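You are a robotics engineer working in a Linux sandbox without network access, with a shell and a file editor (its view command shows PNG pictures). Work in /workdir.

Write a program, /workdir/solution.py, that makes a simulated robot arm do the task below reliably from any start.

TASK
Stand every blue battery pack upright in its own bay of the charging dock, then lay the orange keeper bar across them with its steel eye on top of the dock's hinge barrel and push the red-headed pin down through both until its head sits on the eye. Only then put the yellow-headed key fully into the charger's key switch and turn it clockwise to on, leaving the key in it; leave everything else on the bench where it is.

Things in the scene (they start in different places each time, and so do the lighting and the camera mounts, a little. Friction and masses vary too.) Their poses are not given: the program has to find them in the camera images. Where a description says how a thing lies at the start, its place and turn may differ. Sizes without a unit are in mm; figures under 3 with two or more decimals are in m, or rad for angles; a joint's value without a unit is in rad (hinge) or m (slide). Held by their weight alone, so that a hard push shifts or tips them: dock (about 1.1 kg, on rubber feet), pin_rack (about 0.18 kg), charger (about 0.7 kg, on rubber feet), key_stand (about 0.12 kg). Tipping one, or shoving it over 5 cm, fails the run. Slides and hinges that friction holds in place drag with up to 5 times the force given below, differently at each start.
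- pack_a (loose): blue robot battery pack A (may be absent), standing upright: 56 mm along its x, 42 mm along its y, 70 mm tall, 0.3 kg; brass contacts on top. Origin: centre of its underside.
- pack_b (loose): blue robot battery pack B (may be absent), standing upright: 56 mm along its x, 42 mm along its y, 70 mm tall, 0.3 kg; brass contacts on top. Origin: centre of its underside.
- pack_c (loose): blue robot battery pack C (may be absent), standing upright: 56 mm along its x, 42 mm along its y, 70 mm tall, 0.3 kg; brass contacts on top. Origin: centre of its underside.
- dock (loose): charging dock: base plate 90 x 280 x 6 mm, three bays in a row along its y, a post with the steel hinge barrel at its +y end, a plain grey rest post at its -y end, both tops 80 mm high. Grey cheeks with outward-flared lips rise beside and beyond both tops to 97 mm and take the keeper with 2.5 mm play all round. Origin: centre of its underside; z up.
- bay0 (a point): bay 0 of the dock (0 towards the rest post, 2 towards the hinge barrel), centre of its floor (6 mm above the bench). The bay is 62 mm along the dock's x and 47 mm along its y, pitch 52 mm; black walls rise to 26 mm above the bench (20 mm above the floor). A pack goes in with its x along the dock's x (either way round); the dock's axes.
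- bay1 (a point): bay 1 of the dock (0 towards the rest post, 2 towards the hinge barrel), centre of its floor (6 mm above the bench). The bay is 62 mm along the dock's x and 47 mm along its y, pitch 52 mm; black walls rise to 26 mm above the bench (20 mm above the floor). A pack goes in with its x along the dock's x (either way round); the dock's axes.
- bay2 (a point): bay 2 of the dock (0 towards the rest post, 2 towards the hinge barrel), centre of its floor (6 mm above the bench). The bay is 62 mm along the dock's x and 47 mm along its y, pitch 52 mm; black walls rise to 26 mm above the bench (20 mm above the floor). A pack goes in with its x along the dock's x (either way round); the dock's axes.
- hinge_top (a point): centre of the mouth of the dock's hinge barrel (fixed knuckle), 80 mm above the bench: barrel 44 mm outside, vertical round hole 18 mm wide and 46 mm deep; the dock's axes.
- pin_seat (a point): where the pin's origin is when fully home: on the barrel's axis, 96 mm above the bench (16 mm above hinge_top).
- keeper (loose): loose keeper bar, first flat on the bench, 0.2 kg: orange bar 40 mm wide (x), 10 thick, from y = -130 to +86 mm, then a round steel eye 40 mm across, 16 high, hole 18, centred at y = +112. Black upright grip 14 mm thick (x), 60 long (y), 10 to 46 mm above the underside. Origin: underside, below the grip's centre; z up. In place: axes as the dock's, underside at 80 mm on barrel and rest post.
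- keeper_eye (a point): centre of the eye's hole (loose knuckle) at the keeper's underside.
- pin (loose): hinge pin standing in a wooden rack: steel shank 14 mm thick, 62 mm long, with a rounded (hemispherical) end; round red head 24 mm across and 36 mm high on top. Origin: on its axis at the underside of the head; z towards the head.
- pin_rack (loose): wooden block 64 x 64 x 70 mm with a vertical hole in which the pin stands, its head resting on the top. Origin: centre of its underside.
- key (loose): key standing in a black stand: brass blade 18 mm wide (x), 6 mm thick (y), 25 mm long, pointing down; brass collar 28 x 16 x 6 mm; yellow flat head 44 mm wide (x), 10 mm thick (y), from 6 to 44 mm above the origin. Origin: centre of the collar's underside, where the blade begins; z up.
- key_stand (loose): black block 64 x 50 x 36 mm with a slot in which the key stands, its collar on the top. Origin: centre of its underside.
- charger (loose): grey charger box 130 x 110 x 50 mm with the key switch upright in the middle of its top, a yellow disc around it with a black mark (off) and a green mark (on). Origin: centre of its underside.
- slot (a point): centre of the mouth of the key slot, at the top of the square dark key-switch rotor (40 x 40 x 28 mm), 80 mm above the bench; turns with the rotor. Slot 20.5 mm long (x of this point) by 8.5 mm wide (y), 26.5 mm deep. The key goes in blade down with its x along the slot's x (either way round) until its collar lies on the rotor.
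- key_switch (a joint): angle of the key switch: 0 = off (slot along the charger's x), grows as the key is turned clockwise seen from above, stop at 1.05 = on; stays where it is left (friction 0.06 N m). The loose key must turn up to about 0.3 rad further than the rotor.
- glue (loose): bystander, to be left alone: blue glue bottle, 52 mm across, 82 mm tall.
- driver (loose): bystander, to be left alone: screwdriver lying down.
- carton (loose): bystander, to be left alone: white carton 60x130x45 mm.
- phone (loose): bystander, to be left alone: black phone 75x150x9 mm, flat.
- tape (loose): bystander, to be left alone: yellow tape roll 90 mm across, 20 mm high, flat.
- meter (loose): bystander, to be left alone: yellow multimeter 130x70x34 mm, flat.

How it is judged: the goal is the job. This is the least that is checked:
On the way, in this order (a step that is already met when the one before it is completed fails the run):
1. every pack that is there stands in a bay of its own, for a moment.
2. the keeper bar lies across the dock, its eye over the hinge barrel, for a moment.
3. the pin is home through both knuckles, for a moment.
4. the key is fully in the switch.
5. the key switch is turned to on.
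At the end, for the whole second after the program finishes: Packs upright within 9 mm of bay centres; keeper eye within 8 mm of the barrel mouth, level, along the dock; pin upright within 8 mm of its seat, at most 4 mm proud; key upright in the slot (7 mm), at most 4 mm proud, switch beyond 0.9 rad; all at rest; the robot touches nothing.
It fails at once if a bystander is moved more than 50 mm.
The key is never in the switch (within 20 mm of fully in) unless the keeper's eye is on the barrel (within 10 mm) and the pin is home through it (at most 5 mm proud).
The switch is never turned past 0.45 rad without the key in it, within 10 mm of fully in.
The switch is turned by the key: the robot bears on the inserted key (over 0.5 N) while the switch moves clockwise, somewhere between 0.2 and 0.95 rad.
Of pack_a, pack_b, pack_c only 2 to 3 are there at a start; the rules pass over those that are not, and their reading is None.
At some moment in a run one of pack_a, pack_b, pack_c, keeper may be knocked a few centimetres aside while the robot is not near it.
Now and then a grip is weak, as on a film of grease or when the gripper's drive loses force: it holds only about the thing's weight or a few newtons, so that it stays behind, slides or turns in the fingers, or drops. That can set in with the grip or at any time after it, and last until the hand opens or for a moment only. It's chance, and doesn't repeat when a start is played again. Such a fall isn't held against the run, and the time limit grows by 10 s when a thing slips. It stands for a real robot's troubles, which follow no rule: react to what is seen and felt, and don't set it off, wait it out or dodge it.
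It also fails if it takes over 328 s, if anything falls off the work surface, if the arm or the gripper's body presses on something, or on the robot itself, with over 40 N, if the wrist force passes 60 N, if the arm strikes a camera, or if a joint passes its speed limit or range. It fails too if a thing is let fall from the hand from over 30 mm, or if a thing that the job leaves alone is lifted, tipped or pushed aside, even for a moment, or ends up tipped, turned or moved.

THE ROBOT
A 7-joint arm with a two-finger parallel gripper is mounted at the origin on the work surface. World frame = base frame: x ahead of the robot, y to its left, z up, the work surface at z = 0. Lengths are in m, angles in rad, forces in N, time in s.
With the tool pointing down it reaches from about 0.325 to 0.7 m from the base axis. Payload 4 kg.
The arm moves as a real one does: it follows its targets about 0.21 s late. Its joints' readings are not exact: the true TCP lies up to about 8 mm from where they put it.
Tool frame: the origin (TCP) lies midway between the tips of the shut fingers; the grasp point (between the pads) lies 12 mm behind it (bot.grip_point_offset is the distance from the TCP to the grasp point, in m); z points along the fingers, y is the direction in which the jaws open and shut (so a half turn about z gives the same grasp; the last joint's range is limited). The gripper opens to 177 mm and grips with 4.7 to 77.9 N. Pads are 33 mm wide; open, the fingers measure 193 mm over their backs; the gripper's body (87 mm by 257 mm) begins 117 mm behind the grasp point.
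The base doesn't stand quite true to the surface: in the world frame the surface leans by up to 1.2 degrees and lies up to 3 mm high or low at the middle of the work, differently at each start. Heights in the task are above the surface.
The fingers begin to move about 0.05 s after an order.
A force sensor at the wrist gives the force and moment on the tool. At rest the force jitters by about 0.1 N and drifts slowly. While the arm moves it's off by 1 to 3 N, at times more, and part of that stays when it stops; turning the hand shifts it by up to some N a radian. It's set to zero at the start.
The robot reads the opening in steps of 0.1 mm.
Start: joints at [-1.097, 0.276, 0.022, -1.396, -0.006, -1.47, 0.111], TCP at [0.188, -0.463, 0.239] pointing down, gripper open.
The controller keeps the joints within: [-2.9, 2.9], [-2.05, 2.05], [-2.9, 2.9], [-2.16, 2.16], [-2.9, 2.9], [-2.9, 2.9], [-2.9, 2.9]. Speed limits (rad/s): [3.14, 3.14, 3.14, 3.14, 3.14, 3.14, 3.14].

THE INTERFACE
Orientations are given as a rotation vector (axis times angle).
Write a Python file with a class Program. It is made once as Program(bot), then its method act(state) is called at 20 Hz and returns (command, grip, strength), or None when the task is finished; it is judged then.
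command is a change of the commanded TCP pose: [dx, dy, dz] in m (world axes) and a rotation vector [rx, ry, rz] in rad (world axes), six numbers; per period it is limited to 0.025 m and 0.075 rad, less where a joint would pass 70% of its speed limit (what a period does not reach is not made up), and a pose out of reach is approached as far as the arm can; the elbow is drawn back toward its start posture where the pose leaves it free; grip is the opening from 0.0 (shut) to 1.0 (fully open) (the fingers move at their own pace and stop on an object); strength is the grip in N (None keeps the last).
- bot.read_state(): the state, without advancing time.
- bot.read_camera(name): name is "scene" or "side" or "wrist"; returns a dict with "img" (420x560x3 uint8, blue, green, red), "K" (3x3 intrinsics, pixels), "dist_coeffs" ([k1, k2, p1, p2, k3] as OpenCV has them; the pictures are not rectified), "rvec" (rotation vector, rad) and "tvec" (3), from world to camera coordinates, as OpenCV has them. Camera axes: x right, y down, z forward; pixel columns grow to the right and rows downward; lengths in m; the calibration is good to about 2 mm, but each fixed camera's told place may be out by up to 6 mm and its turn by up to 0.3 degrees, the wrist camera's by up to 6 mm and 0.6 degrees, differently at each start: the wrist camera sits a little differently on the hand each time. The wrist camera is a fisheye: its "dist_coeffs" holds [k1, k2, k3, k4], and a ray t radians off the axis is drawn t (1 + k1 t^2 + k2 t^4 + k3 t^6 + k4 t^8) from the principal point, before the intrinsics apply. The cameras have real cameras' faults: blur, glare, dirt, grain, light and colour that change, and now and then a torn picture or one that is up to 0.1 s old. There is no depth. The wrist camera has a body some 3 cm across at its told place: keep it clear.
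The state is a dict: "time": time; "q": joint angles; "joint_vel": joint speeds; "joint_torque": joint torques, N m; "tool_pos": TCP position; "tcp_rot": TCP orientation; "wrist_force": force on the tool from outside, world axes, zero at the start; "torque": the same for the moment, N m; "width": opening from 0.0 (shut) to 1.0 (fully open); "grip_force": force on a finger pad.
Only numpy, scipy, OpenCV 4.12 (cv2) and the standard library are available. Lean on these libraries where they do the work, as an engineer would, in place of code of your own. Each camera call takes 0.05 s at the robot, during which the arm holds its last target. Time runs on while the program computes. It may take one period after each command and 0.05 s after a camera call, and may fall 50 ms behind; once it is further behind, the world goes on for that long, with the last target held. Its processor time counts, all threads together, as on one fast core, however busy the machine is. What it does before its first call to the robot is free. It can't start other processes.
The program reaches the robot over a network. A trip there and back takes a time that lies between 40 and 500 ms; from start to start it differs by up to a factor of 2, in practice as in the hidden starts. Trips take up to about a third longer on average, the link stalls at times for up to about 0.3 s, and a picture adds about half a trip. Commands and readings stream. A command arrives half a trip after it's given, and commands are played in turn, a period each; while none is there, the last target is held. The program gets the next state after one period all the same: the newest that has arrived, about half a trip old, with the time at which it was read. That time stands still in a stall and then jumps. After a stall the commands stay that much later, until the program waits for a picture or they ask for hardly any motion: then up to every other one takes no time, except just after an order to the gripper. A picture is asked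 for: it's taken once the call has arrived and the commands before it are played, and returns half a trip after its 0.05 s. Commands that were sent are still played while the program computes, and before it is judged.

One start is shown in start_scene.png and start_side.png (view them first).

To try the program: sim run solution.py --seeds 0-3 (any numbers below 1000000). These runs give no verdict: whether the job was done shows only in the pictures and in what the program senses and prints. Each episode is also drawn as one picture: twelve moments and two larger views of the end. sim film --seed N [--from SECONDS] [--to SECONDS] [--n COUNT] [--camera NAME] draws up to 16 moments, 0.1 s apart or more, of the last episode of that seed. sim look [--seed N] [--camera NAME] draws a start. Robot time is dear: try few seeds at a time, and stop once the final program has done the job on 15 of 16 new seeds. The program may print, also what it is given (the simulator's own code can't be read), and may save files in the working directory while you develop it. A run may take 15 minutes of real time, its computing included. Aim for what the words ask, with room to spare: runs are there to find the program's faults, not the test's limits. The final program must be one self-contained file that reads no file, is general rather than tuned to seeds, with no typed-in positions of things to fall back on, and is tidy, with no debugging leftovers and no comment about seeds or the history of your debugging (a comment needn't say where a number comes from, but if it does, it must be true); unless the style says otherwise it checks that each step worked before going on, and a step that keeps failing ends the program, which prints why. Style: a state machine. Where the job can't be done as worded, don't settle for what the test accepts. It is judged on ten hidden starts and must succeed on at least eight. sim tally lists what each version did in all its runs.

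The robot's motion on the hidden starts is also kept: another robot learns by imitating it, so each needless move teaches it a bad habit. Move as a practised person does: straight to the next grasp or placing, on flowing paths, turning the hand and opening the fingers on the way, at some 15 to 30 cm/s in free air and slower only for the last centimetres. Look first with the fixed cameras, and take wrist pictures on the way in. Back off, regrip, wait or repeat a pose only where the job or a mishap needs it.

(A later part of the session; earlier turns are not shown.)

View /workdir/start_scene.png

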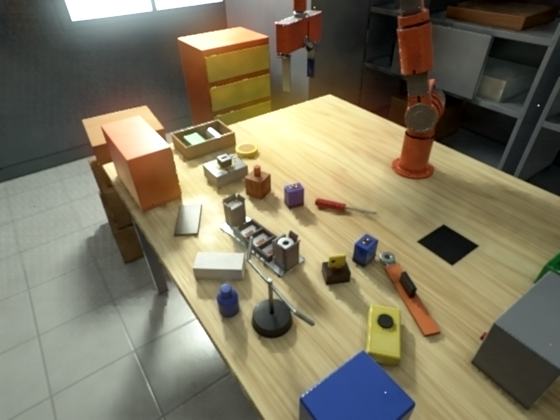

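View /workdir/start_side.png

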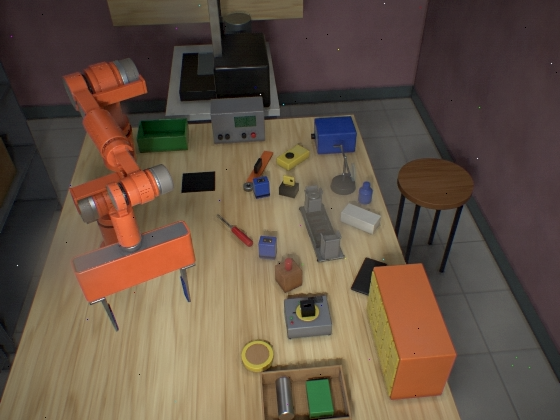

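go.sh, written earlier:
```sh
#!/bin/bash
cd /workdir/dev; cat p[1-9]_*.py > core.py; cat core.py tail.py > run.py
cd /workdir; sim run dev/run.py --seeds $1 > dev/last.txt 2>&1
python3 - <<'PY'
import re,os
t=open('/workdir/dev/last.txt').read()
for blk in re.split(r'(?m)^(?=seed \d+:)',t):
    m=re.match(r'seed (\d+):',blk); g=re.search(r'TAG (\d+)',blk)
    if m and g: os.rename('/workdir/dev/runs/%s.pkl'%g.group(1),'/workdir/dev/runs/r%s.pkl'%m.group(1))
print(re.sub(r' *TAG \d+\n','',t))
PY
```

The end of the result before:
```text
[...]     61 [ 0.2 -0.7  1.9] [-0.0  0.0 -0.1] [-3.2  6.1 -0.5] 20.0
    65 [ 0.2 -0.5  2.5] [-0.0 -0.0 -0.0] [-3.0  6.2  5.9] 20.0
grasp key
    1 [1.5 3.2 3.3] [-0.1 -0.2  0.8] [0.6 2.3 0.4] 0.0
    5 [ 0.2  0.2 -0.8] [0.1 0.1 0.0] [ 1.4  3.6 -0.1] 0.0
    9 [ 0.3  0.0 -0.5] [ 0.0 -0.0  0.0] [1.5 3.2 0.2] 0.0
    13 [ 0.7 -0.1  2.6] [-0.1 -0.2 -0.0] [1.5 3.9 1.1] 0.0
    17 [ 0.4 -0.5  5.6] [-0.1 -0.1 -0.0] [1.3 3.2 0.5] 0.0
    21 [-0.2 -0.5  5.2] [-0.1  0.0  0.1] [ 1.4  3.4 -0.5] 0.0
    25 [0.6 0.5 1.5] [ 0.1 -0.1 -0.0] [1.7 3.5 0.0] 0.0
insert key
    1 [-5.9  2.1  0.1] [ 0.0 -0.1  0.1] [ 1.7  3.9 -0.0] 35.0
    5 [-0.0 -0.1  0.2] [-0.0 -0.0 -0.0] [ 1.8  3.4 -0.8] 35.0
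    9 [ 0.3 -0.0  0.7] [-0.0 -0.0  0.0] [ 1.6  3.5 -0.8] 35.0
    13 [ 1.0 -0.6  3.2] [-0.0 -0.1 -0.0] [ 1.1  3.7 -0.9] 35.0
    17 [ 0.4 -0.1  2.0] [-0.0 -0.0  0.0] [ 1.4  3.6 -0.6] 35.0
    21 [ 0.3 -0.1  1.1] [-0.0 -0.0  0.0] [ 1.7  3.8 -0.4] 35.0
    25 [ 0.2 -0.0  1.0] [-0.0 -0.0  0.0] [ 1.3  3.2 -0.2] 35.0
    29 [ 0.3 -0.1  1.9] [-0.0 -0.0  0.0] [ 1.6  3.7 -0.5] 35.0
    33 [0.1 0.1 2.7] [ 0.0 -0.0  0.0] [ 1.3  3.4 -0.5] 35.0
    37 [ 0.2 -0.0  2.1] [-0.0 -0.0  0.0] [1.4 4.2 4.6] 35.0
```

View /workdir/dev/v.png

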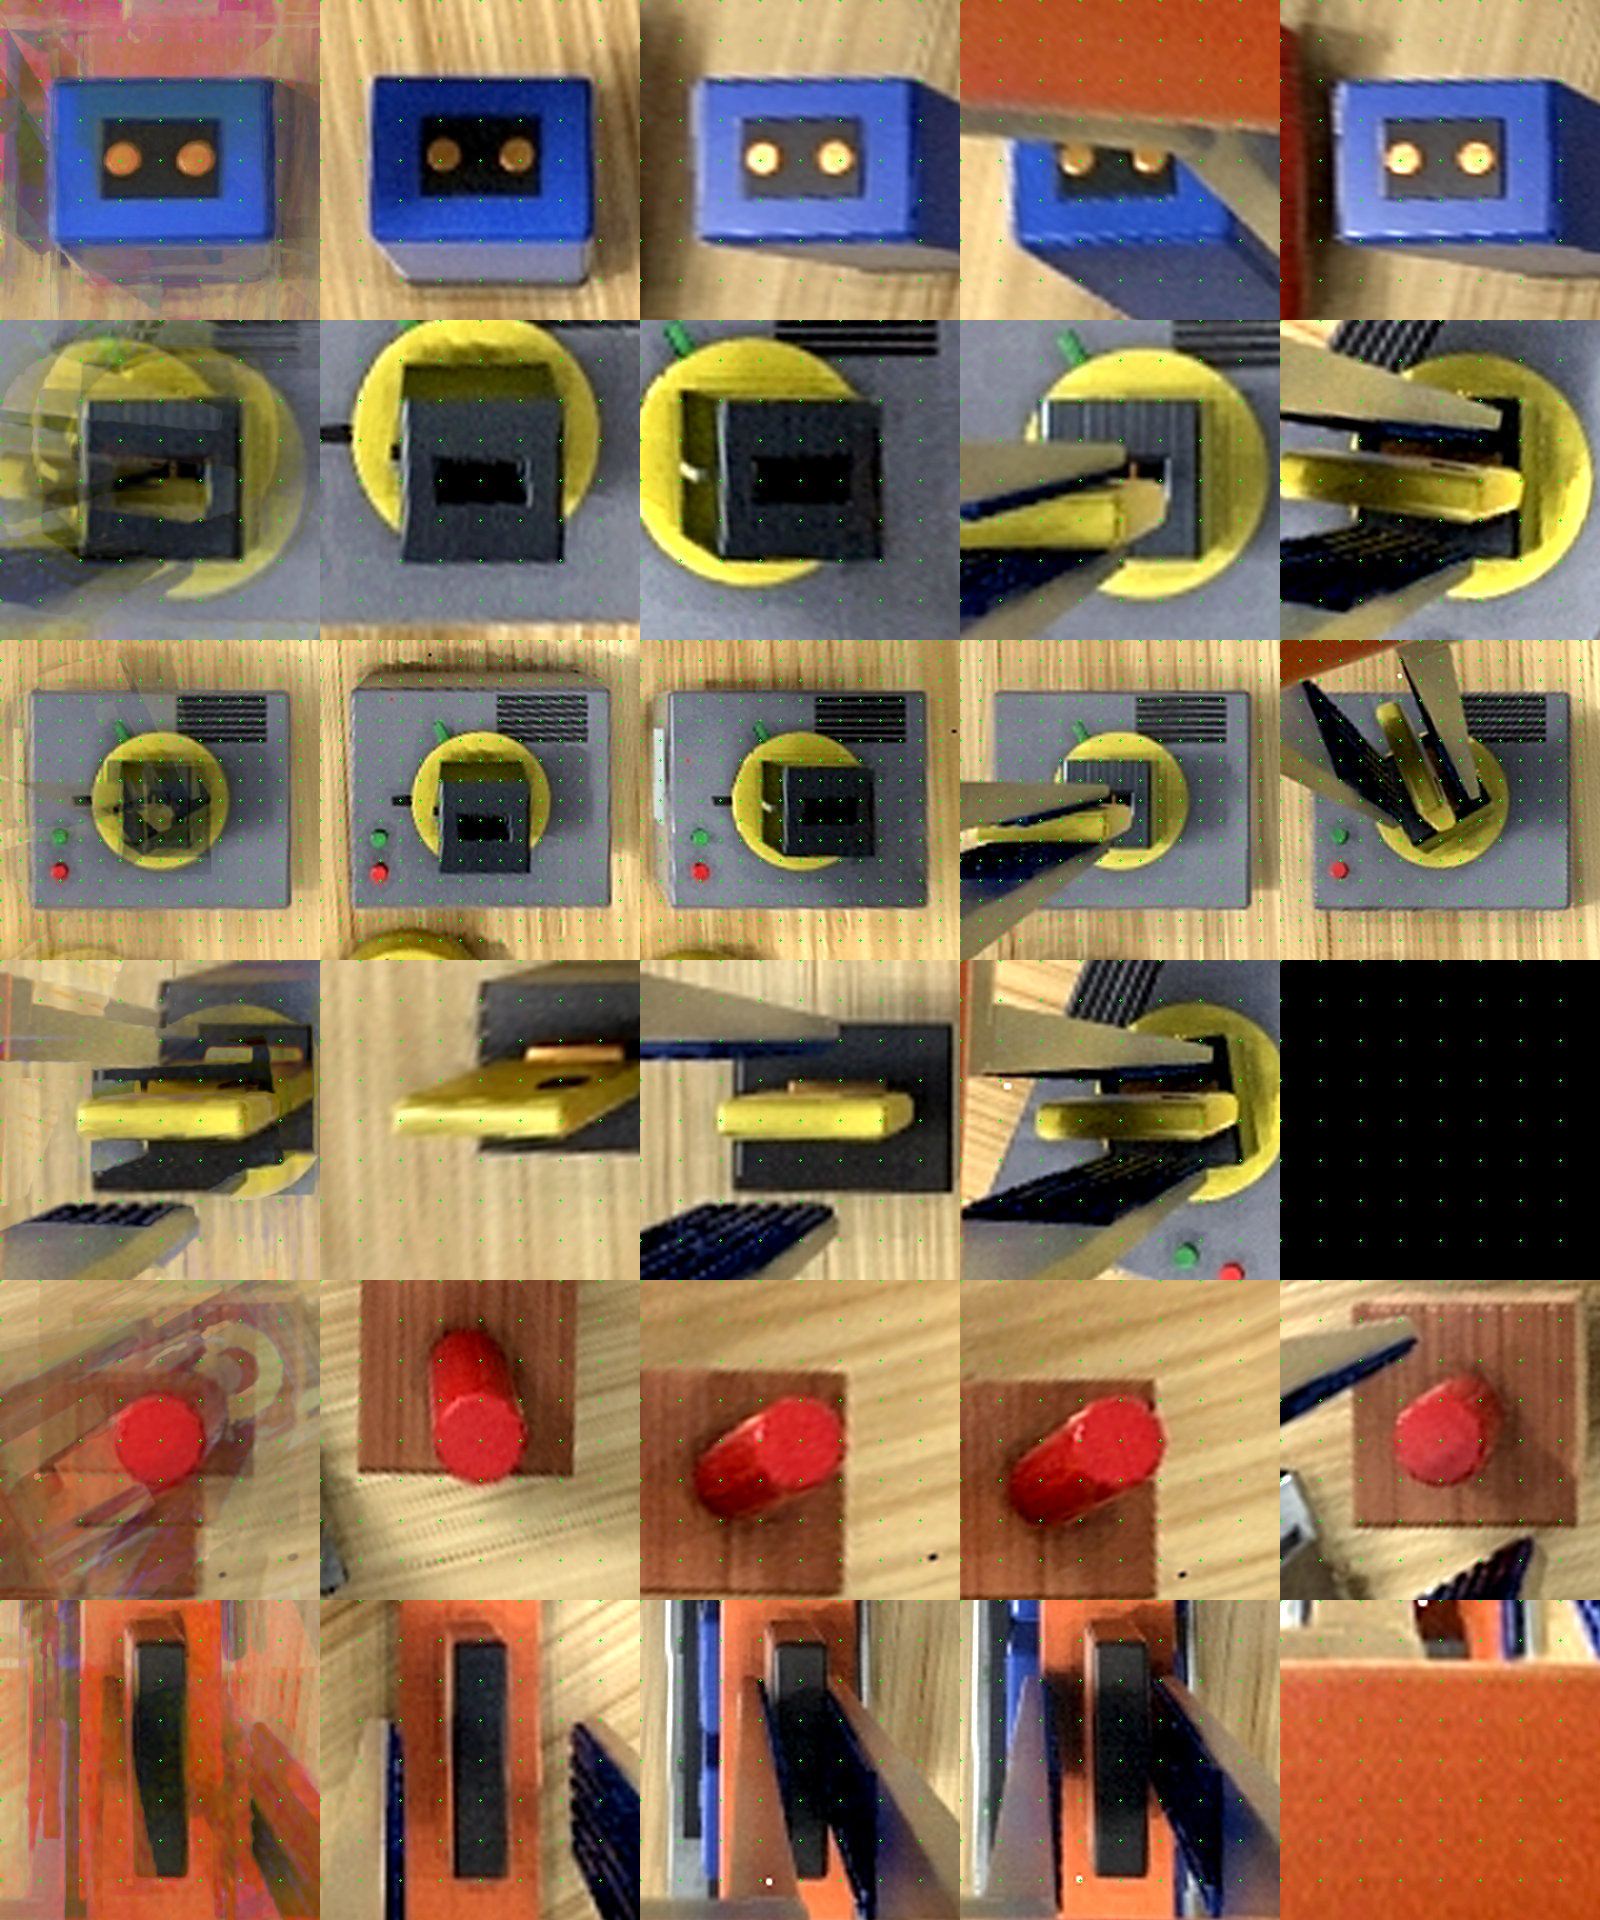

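```bash
cd /workdir/dev; python3 - <<'EOF'
def sub(f,*pairs):
    s=open(f).read()
    for a,b in zip(pairs[::2],pairs[1::2]):
        assert a in s,(f,a); s=s.replace(a,b)
    open(f,'w').write(s)
open('ed.py','w').write('''def sub(f,*pairs):
    s=open(f).read()
    for a,b in zip(pairs[::2],pairs[1::2]):
        assert a in s,(f,a); s=s.replace(a,b)
    open(f,'w').write(s)
''')
sub('p2_models.py','box(56, 42, (0, 70), 2), Outline(rectangle(32, 20, 70.3))','box(55.4, 41.4, (0, 70), 2), Outline(rectangle(30, 20, 70.3))','circle(69, 52)','circle(68, 51.5)','rectangle(21.5, 10.5, 0)','rectangle(23.5, 12, 0)')
sub('p1_geom.py','''def joint_axes(q):
    """A point on, and the direction of, each joint's axis."""
    T, points, axes = np.eye(4), [], []
    for (offset, axis), angle in zip(JOINTS, q):
        T = T @ pose(offset, axis * angle)
        points.append(T[:3, 3])
        axes.append(T[:3, :3] @ axis)
    return np.array(points), np.array(axes)
''','''def kinematics(q):
    """A point on each joint's axis, the axes' directions, and the hand's pose."""
    T, points, axes = np.eye(4), [], []
    for (offset, axis), angle in zip(JOINTS, q):
        T = T @ pose(offset, axis * angle)
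        points.append(T[:3, 3])
        axes.append(T[:3, :3] @ axis)
    return np.array(points), np.array(axes), T @ pose(turn=Z * np.pi)
''','(0, 0, 0.3888), Z)]\n','(0, 0, 0.3888), Z)]\nSTART_JOINTS = (-1.097, 0.276, 0.022, -1.396, -0.006, -1.47, 0.111)\n')
sub('p4_world.py','links, axes = joint_axes(q)','links, axes, _ = kinematics(q)',
'''                    T, margin = inverse(T), MM * (2 if other is self.hand else 0.8)
''','''                    held = any(thing.parent is other for thing in ignore)
                    T, margin = inverse(T), MM * (0 if held else 2 if other is self.hand else 0.8)
''')
sub('p6_arm.py','''        self.sent = self.aim = None     # the commanded pose, as the robot reads it and as it truly is
''','''        self.sent = self.aim = kinematics(START_JOINTS)[2]  # the commanded pose, as read and as it truly is
''','''        self.sent, self.aim = self.reading, self.pose
''','''        lost = inverse(self.sent) @ self.reading
        if np.linalg.norm(lost[:3, 3]) > 4 * MM and np.abs(self.state["joint_vel"]).max() < 0.02 and free:
            self.sent = self.reading    # some commands were beyond the arm's reach or speed
        self.aim = self.error @ self.sent
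''','def take_stock(self, picture=None):','def take_stock(self, picture=None, free=False):','rim - 6 * MM, rim + 1.5','rim - 8 * MM, rim + 1.5')
sub('p7_job.py','self.arm.take_stock(picture)','self.arm.take_stock(picture, settle > 0)','''        yield from arm.glide(goal)
''','''        yield from arm.glide(goal)
        yield from arm.wait(2)
''','''        self.debug("inhand", fit)
        world.measure(picture, thing)
''','''        self.debug("inhand", fit)
        world.measure(picture, thing)
        self.debug("shift", (self.destination() - self.arm.aim)[:3, 3] / MM)
''','spread((3, 0.3, 5), (0.3, 5, 0.3))','spread((0.8, 0.3, 6), (0.3, 5, 0.3))','Handling(Y, 10, 11, 44, 35,','Handling(Y, 10, 11, 44, 30,')
EOF
time ./go.sh 2-9; for s in 2 3 4 5 6 7 8 9; do echo == $s; python3 rep.py $s | grep -E 'inhand|shift|reached|placed' | awk '{$1=$1};1' | cut -c1-70 | paste - - - - ; done
```

```text
seed 2: ran (61.82 s, 1.18 s of it while the program computed)
  peaks (forces smoothed over 0.04 s; joint_speed as a share of its limit): {'wrist_N': 23.43, 'joint_speed': 0.36}
  printed:
      11.8 s  the pack is in place
      20.8 s  the pack is in place
      32.2 s  the keeper is in place
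      46.0 s  the pin is in place
      59.3 s  the key is in place
      60.3 s  done; the switch is at 1.05 rad
seed 3: ran (40.55 s, 1.18 s of it while the program computed)
  peaks (forces smoothed over 0.04 s; joint_speed as a share of its limit): {'wrist_N': 10.1, 'joint_speed': 0.46}
  printed:
      12.2 s  the pack is in place
      20.9 s  the pack is in place
      30.9 s  the pack is in place
      34.4 s  the keeper is not where it was
    Giving up: lost
seed 4: ran (47.83 s, 1.23 s of it while the program computed)
  peaks (forces smoothed over 0.04 s; joint_speed as a share of its limit): {'wrist_N': 17.78, 'joint_speed': 0.47}
  printed:
      11.5 s  the pack is in place
      20.0 s  the pack is in place
      30.8 s  the keeper is in place
      41.1 s  the pin is in place
      44.9 s  the key is not where it was
    Giving up: lost
seed 5: ran (45.21 s, 0.78 s of it while the program computed)
  peaks (forces smoothed over 0.04 s; joint_speed as a share of its limit): {'wrist_N': 12.76, 'joint_speed': 0.29}
  printed:
      10.7 s  the pack is in place
      19.7 s  the pack is in place
      29.6 s  the keeper is in place
      39.5 s  the pin is in place
      42.5 s  the key is not where it was
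    Giving up: lost
seed 6: ran (56.61 s, 1.24 s of it while the program computed)
  peaks (forces smoothed over 0.04 s; joint_speed as a share of its limit): {'wrist_N': 18.09, 'joint_speed': 0.52}
  printed:
      10.9 s  the pack is in place
      20.1 s  the pack is in place
      30.4 s  the keeper is in place
      41.6 s  the pin is in place
      54.2 s  the key is in place
      55.1 s  done; the switch is at 1.03 rad
seed 7: ran (61.69 s, 0.92 s of it while the program computed)
  peaks (forces smoothed over 0.04 s; joint_speed as a share of its limit): {'wrist_N': 25.14, 'joint_speed': 0.28}
  printed:
      12.0 s  the pack is in place
      22.4 s  the pack is in place
      32.4 s  the keeper is in place
      45.5 s  the pin is in place
      59.2 s  the key is in place
      60.1 s  done; the switch is at 1.04 rad
seed 8: ran (69.21 s, 0.95 s of it while the program computed)
  peaks (forces smoothed over 0.04 s; joint_speed as a share of its limit): {'wrist_N': 23.13, 'joint_speed': 0.29}
  printed:
      12.0 s  the pack is in place
      20.7 s  the pack is in place
      30.1 s  the pack is in place
      32.8 s  the keeper is not where it was
      41.4 s  the keeper is in place
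      54.2 s  the pin is in place
      66.7 s  the key is in place
      67.7 s  done; the switch is at 1.02 rad
seed 9: ran (64.63 s, 0.92 s of it while the program computed)
  peaks (forces smoothed over 0.04 s; joint_speed as a share of its limit): {'wrist_N': 17.49, 'joint_speed': 0.52}
  printed:
      10.8 s  the pack is in place
      19.3 s  the pack is in place
      28.5 s  the pack is in place
      38.3 s  the keeper is in place
      50.0 s  the pin is in place
      62.2 s  the key is in place
      63.1 s  done; the switch is at 1.04 rad
seed 2 drawn, picture: /workdir/pics/film_35_2.png
seed 3 drawn, picture: /workdir/pics/film_35_3.png
seed 4 drawn, picture: /workdir/pics/film_35_4.png
seed 5 drawn, picture: /workdir/pics/film_35_5.png
seed 6 drawn, picture: /workdir/pics/film_35_6.png
seed 7 drawn, picture: /workdir/pics/film_35_7.png
seed 8 drawn, picture: /workdir/pics/film_35_8.png
seed 9 drawn, picture: /workdir/pics/film_35_9.png
8 run

== 2
9.2 inhand [ 0.01 -0.86 1.87] [-0.4 0.07 -0.16] q0.81	9.2 shift [ -2.36 1.71 -34.36]	11.2 reached -0.0005191602126389402	11.8 placed [ 0.92 -2.2 -1.21] [-2.13 -0.96 0.05] q0.98
18.2 inhand [ 0.11 0.12 -5.31] [ 0.98 0.04 -0.27] q0.86	18.2 shift [ -0.89 1. -34.33]	20.2 reached 0.002362358864538734	20.8 placed [ 0.21 0.99 -0.73] [ 2.02 0.19 -0.69] q0.98
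29.6 inhand [-0.03 0.53 4.44] [ 1.32 0.67 -0.04] q0.98	29.6 shift [ 1.08 1.05 -32.52]	31.5 reached -0.0002188014701591333	32.2 placed [0.33 0.29 1.09] [ 0.59 0.34 -0.17] q0.97
41.7 inhand [ 0.66 0.78 -1.32] [0.01 0.27 0.01] q0.84	41.7 shift [ 0.25 0.62 -78.37]	45.3 reached -0.0014499325223458984	46.0 placed [ 0.78 1.77 -6.97] [ 0.96 0.26 -0.61] q0.95
54.2 inhand [-0.05 0.04 0.77] [ 0.12 0.44 -0.16] q0.72	54.2 shift [ 1.45 0.05 -40.61]	56.3 reached 0.0012620704570180648	59.3 placed [-0.17 -0.5 -0.75] [-0.83 0.55 0.67] q0.98
== 3
9.7 inhand [-0.04 0.46 -2.12] [-0.71 -0.1 -0.25] q0.95	9.7 shift [ 0.58 0.01 -34.91]	11.6 reached -0.0004114621273740802	12.2 placed [ 0.48 -0.52 -0.69] [-0.69 -0.36 -0.42] q0.94
18.3 inhand [-0. -2.4 -3.04] [-2.82 -0.18 -0.3 ] q0.93	18.3 shift [ 0.45 0.11 -36.51]	20.2 reached 0.0005048407707729153	20.9 placed [-0.42 -1.72 0.5 ] [-1.81 0.08 -1.01] q0.94
28.4 inhand [-0.1 -0.58 -0.27] [0.58 0.05 0.12] q0.77	28.4 shift [ 0.12 -1.18 -35.65]	30.3 reached -0.0003186965617323723	30.9 placed [-0.81 0.72 -0.54] [1.55 0.82 0.44] q1.00
== 4
9.0 inhand [-0.16 -0.61 1.16] [-1.14 -0.1 0.37] q0.91	9.0 shift [ -1.86 0.17 -33.97]	10.9 reached -0.0007513682860811504	11.5 placed [-0.53 -1.33 0.76] [-1.5 0.25 1.12] q0.98
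17.5 inhand [ 0.42 0.07 -4.32] [ 1.9 0.34 -0.31] q0.93	17.5 shift [ -1.41 0.7 -35.97]	19.4 reached 0.0004865617978284492	20.0 placed [-0.67 0.61 1.22] [ 1.11 -0.06 -0.21] q1.00
28.2 inhand [-0.26 -0.24 -4.29] [1.07 0.06 0.03] q0.90	28.2 shift [ -0.61 0.01 -33.51]	30.1 reached 0.0019776727080053134	30.8 placed [-0.09 0.35 2.42] [-0.18 -0.52 0.44] q0.99
36.9 inhand [-0.26 -0.4 -0.73] [-0.35 0.11 -0.01] q0.89	36.9 shift [ -0.67 0.21 -77.88]	40.5 reached 0.00041016853537852264	41.1 placed [0.94 0.44 0.52] [-0.2 -0.26 0.18] q1.00
== 5
8.3 inhand [ 0.06 0.69 -6.22] [-0.06 -0.58 -0.33] q0.91	8.3 shift [ -0.71 1.03 -34.09]	10.1 reached 0.0019306235141454227	10.7 placed [2.66 2.49 0.86] [ 1.8 -2.94 -0.81] q0.93
17.3 inhand [ 0.22 0.03 -0.65] [-0.36 -0.17 0.05] q0.90	17.3 shift [ -1.02 -0.04 -36.49]	19.2 reached 0.0010935470723537437	19.7 placed [-2.21 -0.16 -1.68] [-0.97 0.94 0.9 ] q0.96
27.2 inhand [-0.25 -0.02 1.56] [-0.31 0.56 0.04] q0.94	27.2 shift [ -0.68 0.71 -33.89]	29.1 reached 0.0006596618066079443	29.6 placed [ 0.12 -0.71 1.98] [0.13 0.82 0.03] q0.97
35.5 inhand [-0.29 0.67 -1.53] [-1.13 0.44 -0. ] q0.75	35.5 shift [ -1.2 0.5 -76.76]	39.0 reached -0.001032141683942599	39.5 placed [-1.85 0.3 -3.5 ] [0.52 0.87 0.54] q0.97
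== 6
8.4 inhand [-0.32 0.96 4.36] [-0.57 0.15 -0.03] q0.93	8.4 shift [ -3.55 1.94 -34.3 ]	10.3 reached -0.0007480837205883334	10.9 placed [-1.35 1.18 -0.15] [ 0.65 1.23 -0.15] q0.90
17.6 inhand [ 0.3 -0.04 1.23] [ 0.09 -0.25 -0.15] q0.90	17.6 shift [ 0.73 0.04 -35.33]	19.5 reached -0.0005631978677355128	20.1 placed [ 0.88 -0.52 0.25] [-0.01 -0.14 0.11] q0.95
28.0 inhand [ 0.1 -0.42 -2.77] [ 0.1 -0.07 -0.06] q0.92	28.0 shift [ -0.15 -0.07 -32.68]	29.8 reached -0.00015149944720102898	30.4 placed [ 0.84 -0.52 1.58] [-1.07 -0.81 -0.36] q0.95
37.6 inhand [-0.37 -0.89 -3.34] [ 0.09 -0.15 0.01] q0.91	37.6 shift [ -1.77 1.6 -78.04]	41.0 reached 0.0004191902104786241	41.6 placed [ 0.43 -0.77 -2.66] [ 0.75 -0.2 -0.11] q0.88
49.2 inhand [-0.25 -0.03 1.01] [ 0.16 1.23 -0.03] q0.74	49.2 shift [ -1.12 0.14 -40.73]	51.3 reached -0.0003688762168140997	54.2 placed [ 0.38 -0.41 0.43] [-0.88 0.01 0.67] q0.67
== 7
9.2 inhand [-0.2 0.11 -2.53] [-1.05 -0.25 -0.03] q0.97	9.2 shift [ -0.01 1.99 -34.57]	11.1 reached -0.00043217627283178835	12.0 placed [-0.08 -1.74 -1.55] [-2.44 -0.63 0.34] q0.93
19.8 inhand [-0.46 -0.45 -2.96] [-1.13 -0.41 0.22] q0.98	19.8 shift [ -0.04 1.52 -34.51]	21.7 reached -0.00027330802140171747	22.4 placed [-0.5 -1.95 0.11] [-1.79 0.06 0.78] q1.00
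29.9 inhand [0.02 0.01 0.52] [-0.56 0.35 0.01] q0.99	29.9 shift [ -0.02 1.58 -32.1 ]	31.8 reached 0.0010194498855899264	32.4 placed [-0. -0.36 1.98] [-0.02 0.42 0.09] q0.99
40.9 inhand [-0.44 0.68 -1.33] [-0.17 0.22 -0.01] q0.94	40.9 shift [ -0.45 0.61 -77.97]	44.7 reached 0.0008827059174607213	45.5 placed [-0.73 0.07 -0.3 ] [1.73 0.72 0.12] q0.98
54.0 inhand [-0.16 -0.02 0.85] [-0.12 1.03 -0.06] q0.89	54.0 shift [ 0.43 0.21 -41.45]	56.1 reached 0.0008074586503491142	59.2 placed [-0.79 0.28 -0.68] [ 0.34 1.16 -0.36] q1.00
== 8
9.5 inhand [-0. 1.15 3.31] [0.46 0.02 0.33] q0.91	9.5 shift [ -2. -1.62 -35.1 ]	11.4 reached -0.000646511105075177	12.0 placed [-0.93 -3.85 -1.37] [-2.67 0.18 0.26] q0.94
18.1 inhand [-0.03 -0.08 -1.43] [ 0.67 0.06 -0.04] q0.93	18.1 shift [ -0.81 -0.05 -36.89]	20.0 reached 0.0005697851944806887	20.7 placed [-0.22 2.01 0.18] [1.79 0.3 0.17] q0.98
27.5 inhand [ 0.03 0.91 -0.43] [-0.1 -0.04 0.55] q0.91	27.5 shift [ -1.26 -0.29 -35.88]	29.4 reached -0.0005520347325272362	30.1 placed [ 0.31 -2.46 -0.82] [-1.69 -0.58 0.32] q1.00
38.7 inhand [ 0.09 0.62 -1.73] [1.09 0.4 0.22] q0.99	38.7 shift [ -0.05 -1.05 -32.17]	40.6 reached 0.0028449575404302153	41.4 placed [ 0.09 -1.06 2.25] [ 0.32 0.29 -0.17] q0.99
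50.0 inhand [0.23 0.43 0.34] [-0.63 1.29 0.01] q0.76	50.0 shift [ -0.71 -0.59 -76.65]	53.5 reached -0.003181099330832911	54.2 placed [-0.08 2.02 -6.61] [ 1.5 0.27 -0.09] q0.93
61.7 inhand [-0.33 0.11 0.8 ] [-0.13 0.28 -0.01] q0.88	61.7 shift [ -0.03 0.19 -40.44]	63.7 reached 0.0017803311395330895	66.7 placed [-0.38 -0.76 -0.59] [-0.94 -1.43 1.56] q0.86
== 9
8.3 inhand [-0.44 0.33 1.64] [ 0.78 0.39 -0.09] q0.92	8.3 shift [ -1.42 -1.58 -35.51]	10.2 reached -0.00041922154754417656	10.8 placed [ 0.33 1.57 -1.19] [ 1.54 0.42 -0.16] q0.86
16.8 inhand [-0.27 0.28 -1.23] [ 0.95 0.41 -0.64] q0.86	16.8 shift [ -0.51 1.35 -36.32]	18.8 reached 0.0007082953490564382	19.3 placed [ 1.71 -0.94 -2.79] [ 0.85 -0.81 0.35] q0.99
26.0 inhand [ 0.31 1.22 -1.82] [ 0.42 -0.18 0.12] q0.85	26.0 shift [ -0.58 -0.06 -35.67]	27.9 reached 0.0019362320306417153	28.5 placed [ 0.01 0.34 -4.55] [-0.86 -0.97 -0.98] q0.97
35.9 inhand [-0.42 -0.5 1.51] [-1.04 -0.13 -0.06] q0.96	35.9 shift [ 0.72 -0.72 -33.01]	37.7 reached 0.000940835423959136	38.3 placed [0.37 1.39 2.32] [-1.61 -0.65 0.04] q0.94
45.9 inhand [ 0.19 -0.47 -3.46] [-0.3 0.04 -0. ] q0.87	45.9 shift [ -3.12 -0.14 -78.02]	49.4 reached -0.0007037002833114256	50.0 placed [ 0.36 -0.66 -3.67] [ 0.97 -0.31 0.18] q0.90
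57.2 inhand [-0.32 0.03 -0.15] [-0.08 -0.06 0.06] q0.86	57.2 shift [ 0.07 1.6 -41.2 ]	59.2 reached 0.0017198318493007693	62.2 placed [-0.86 0.71 -2.12] [ 1.29 0.53 -1.21] q0.64

real	6m0.009s
user	0m0.128s
sys	0m0.066s
```

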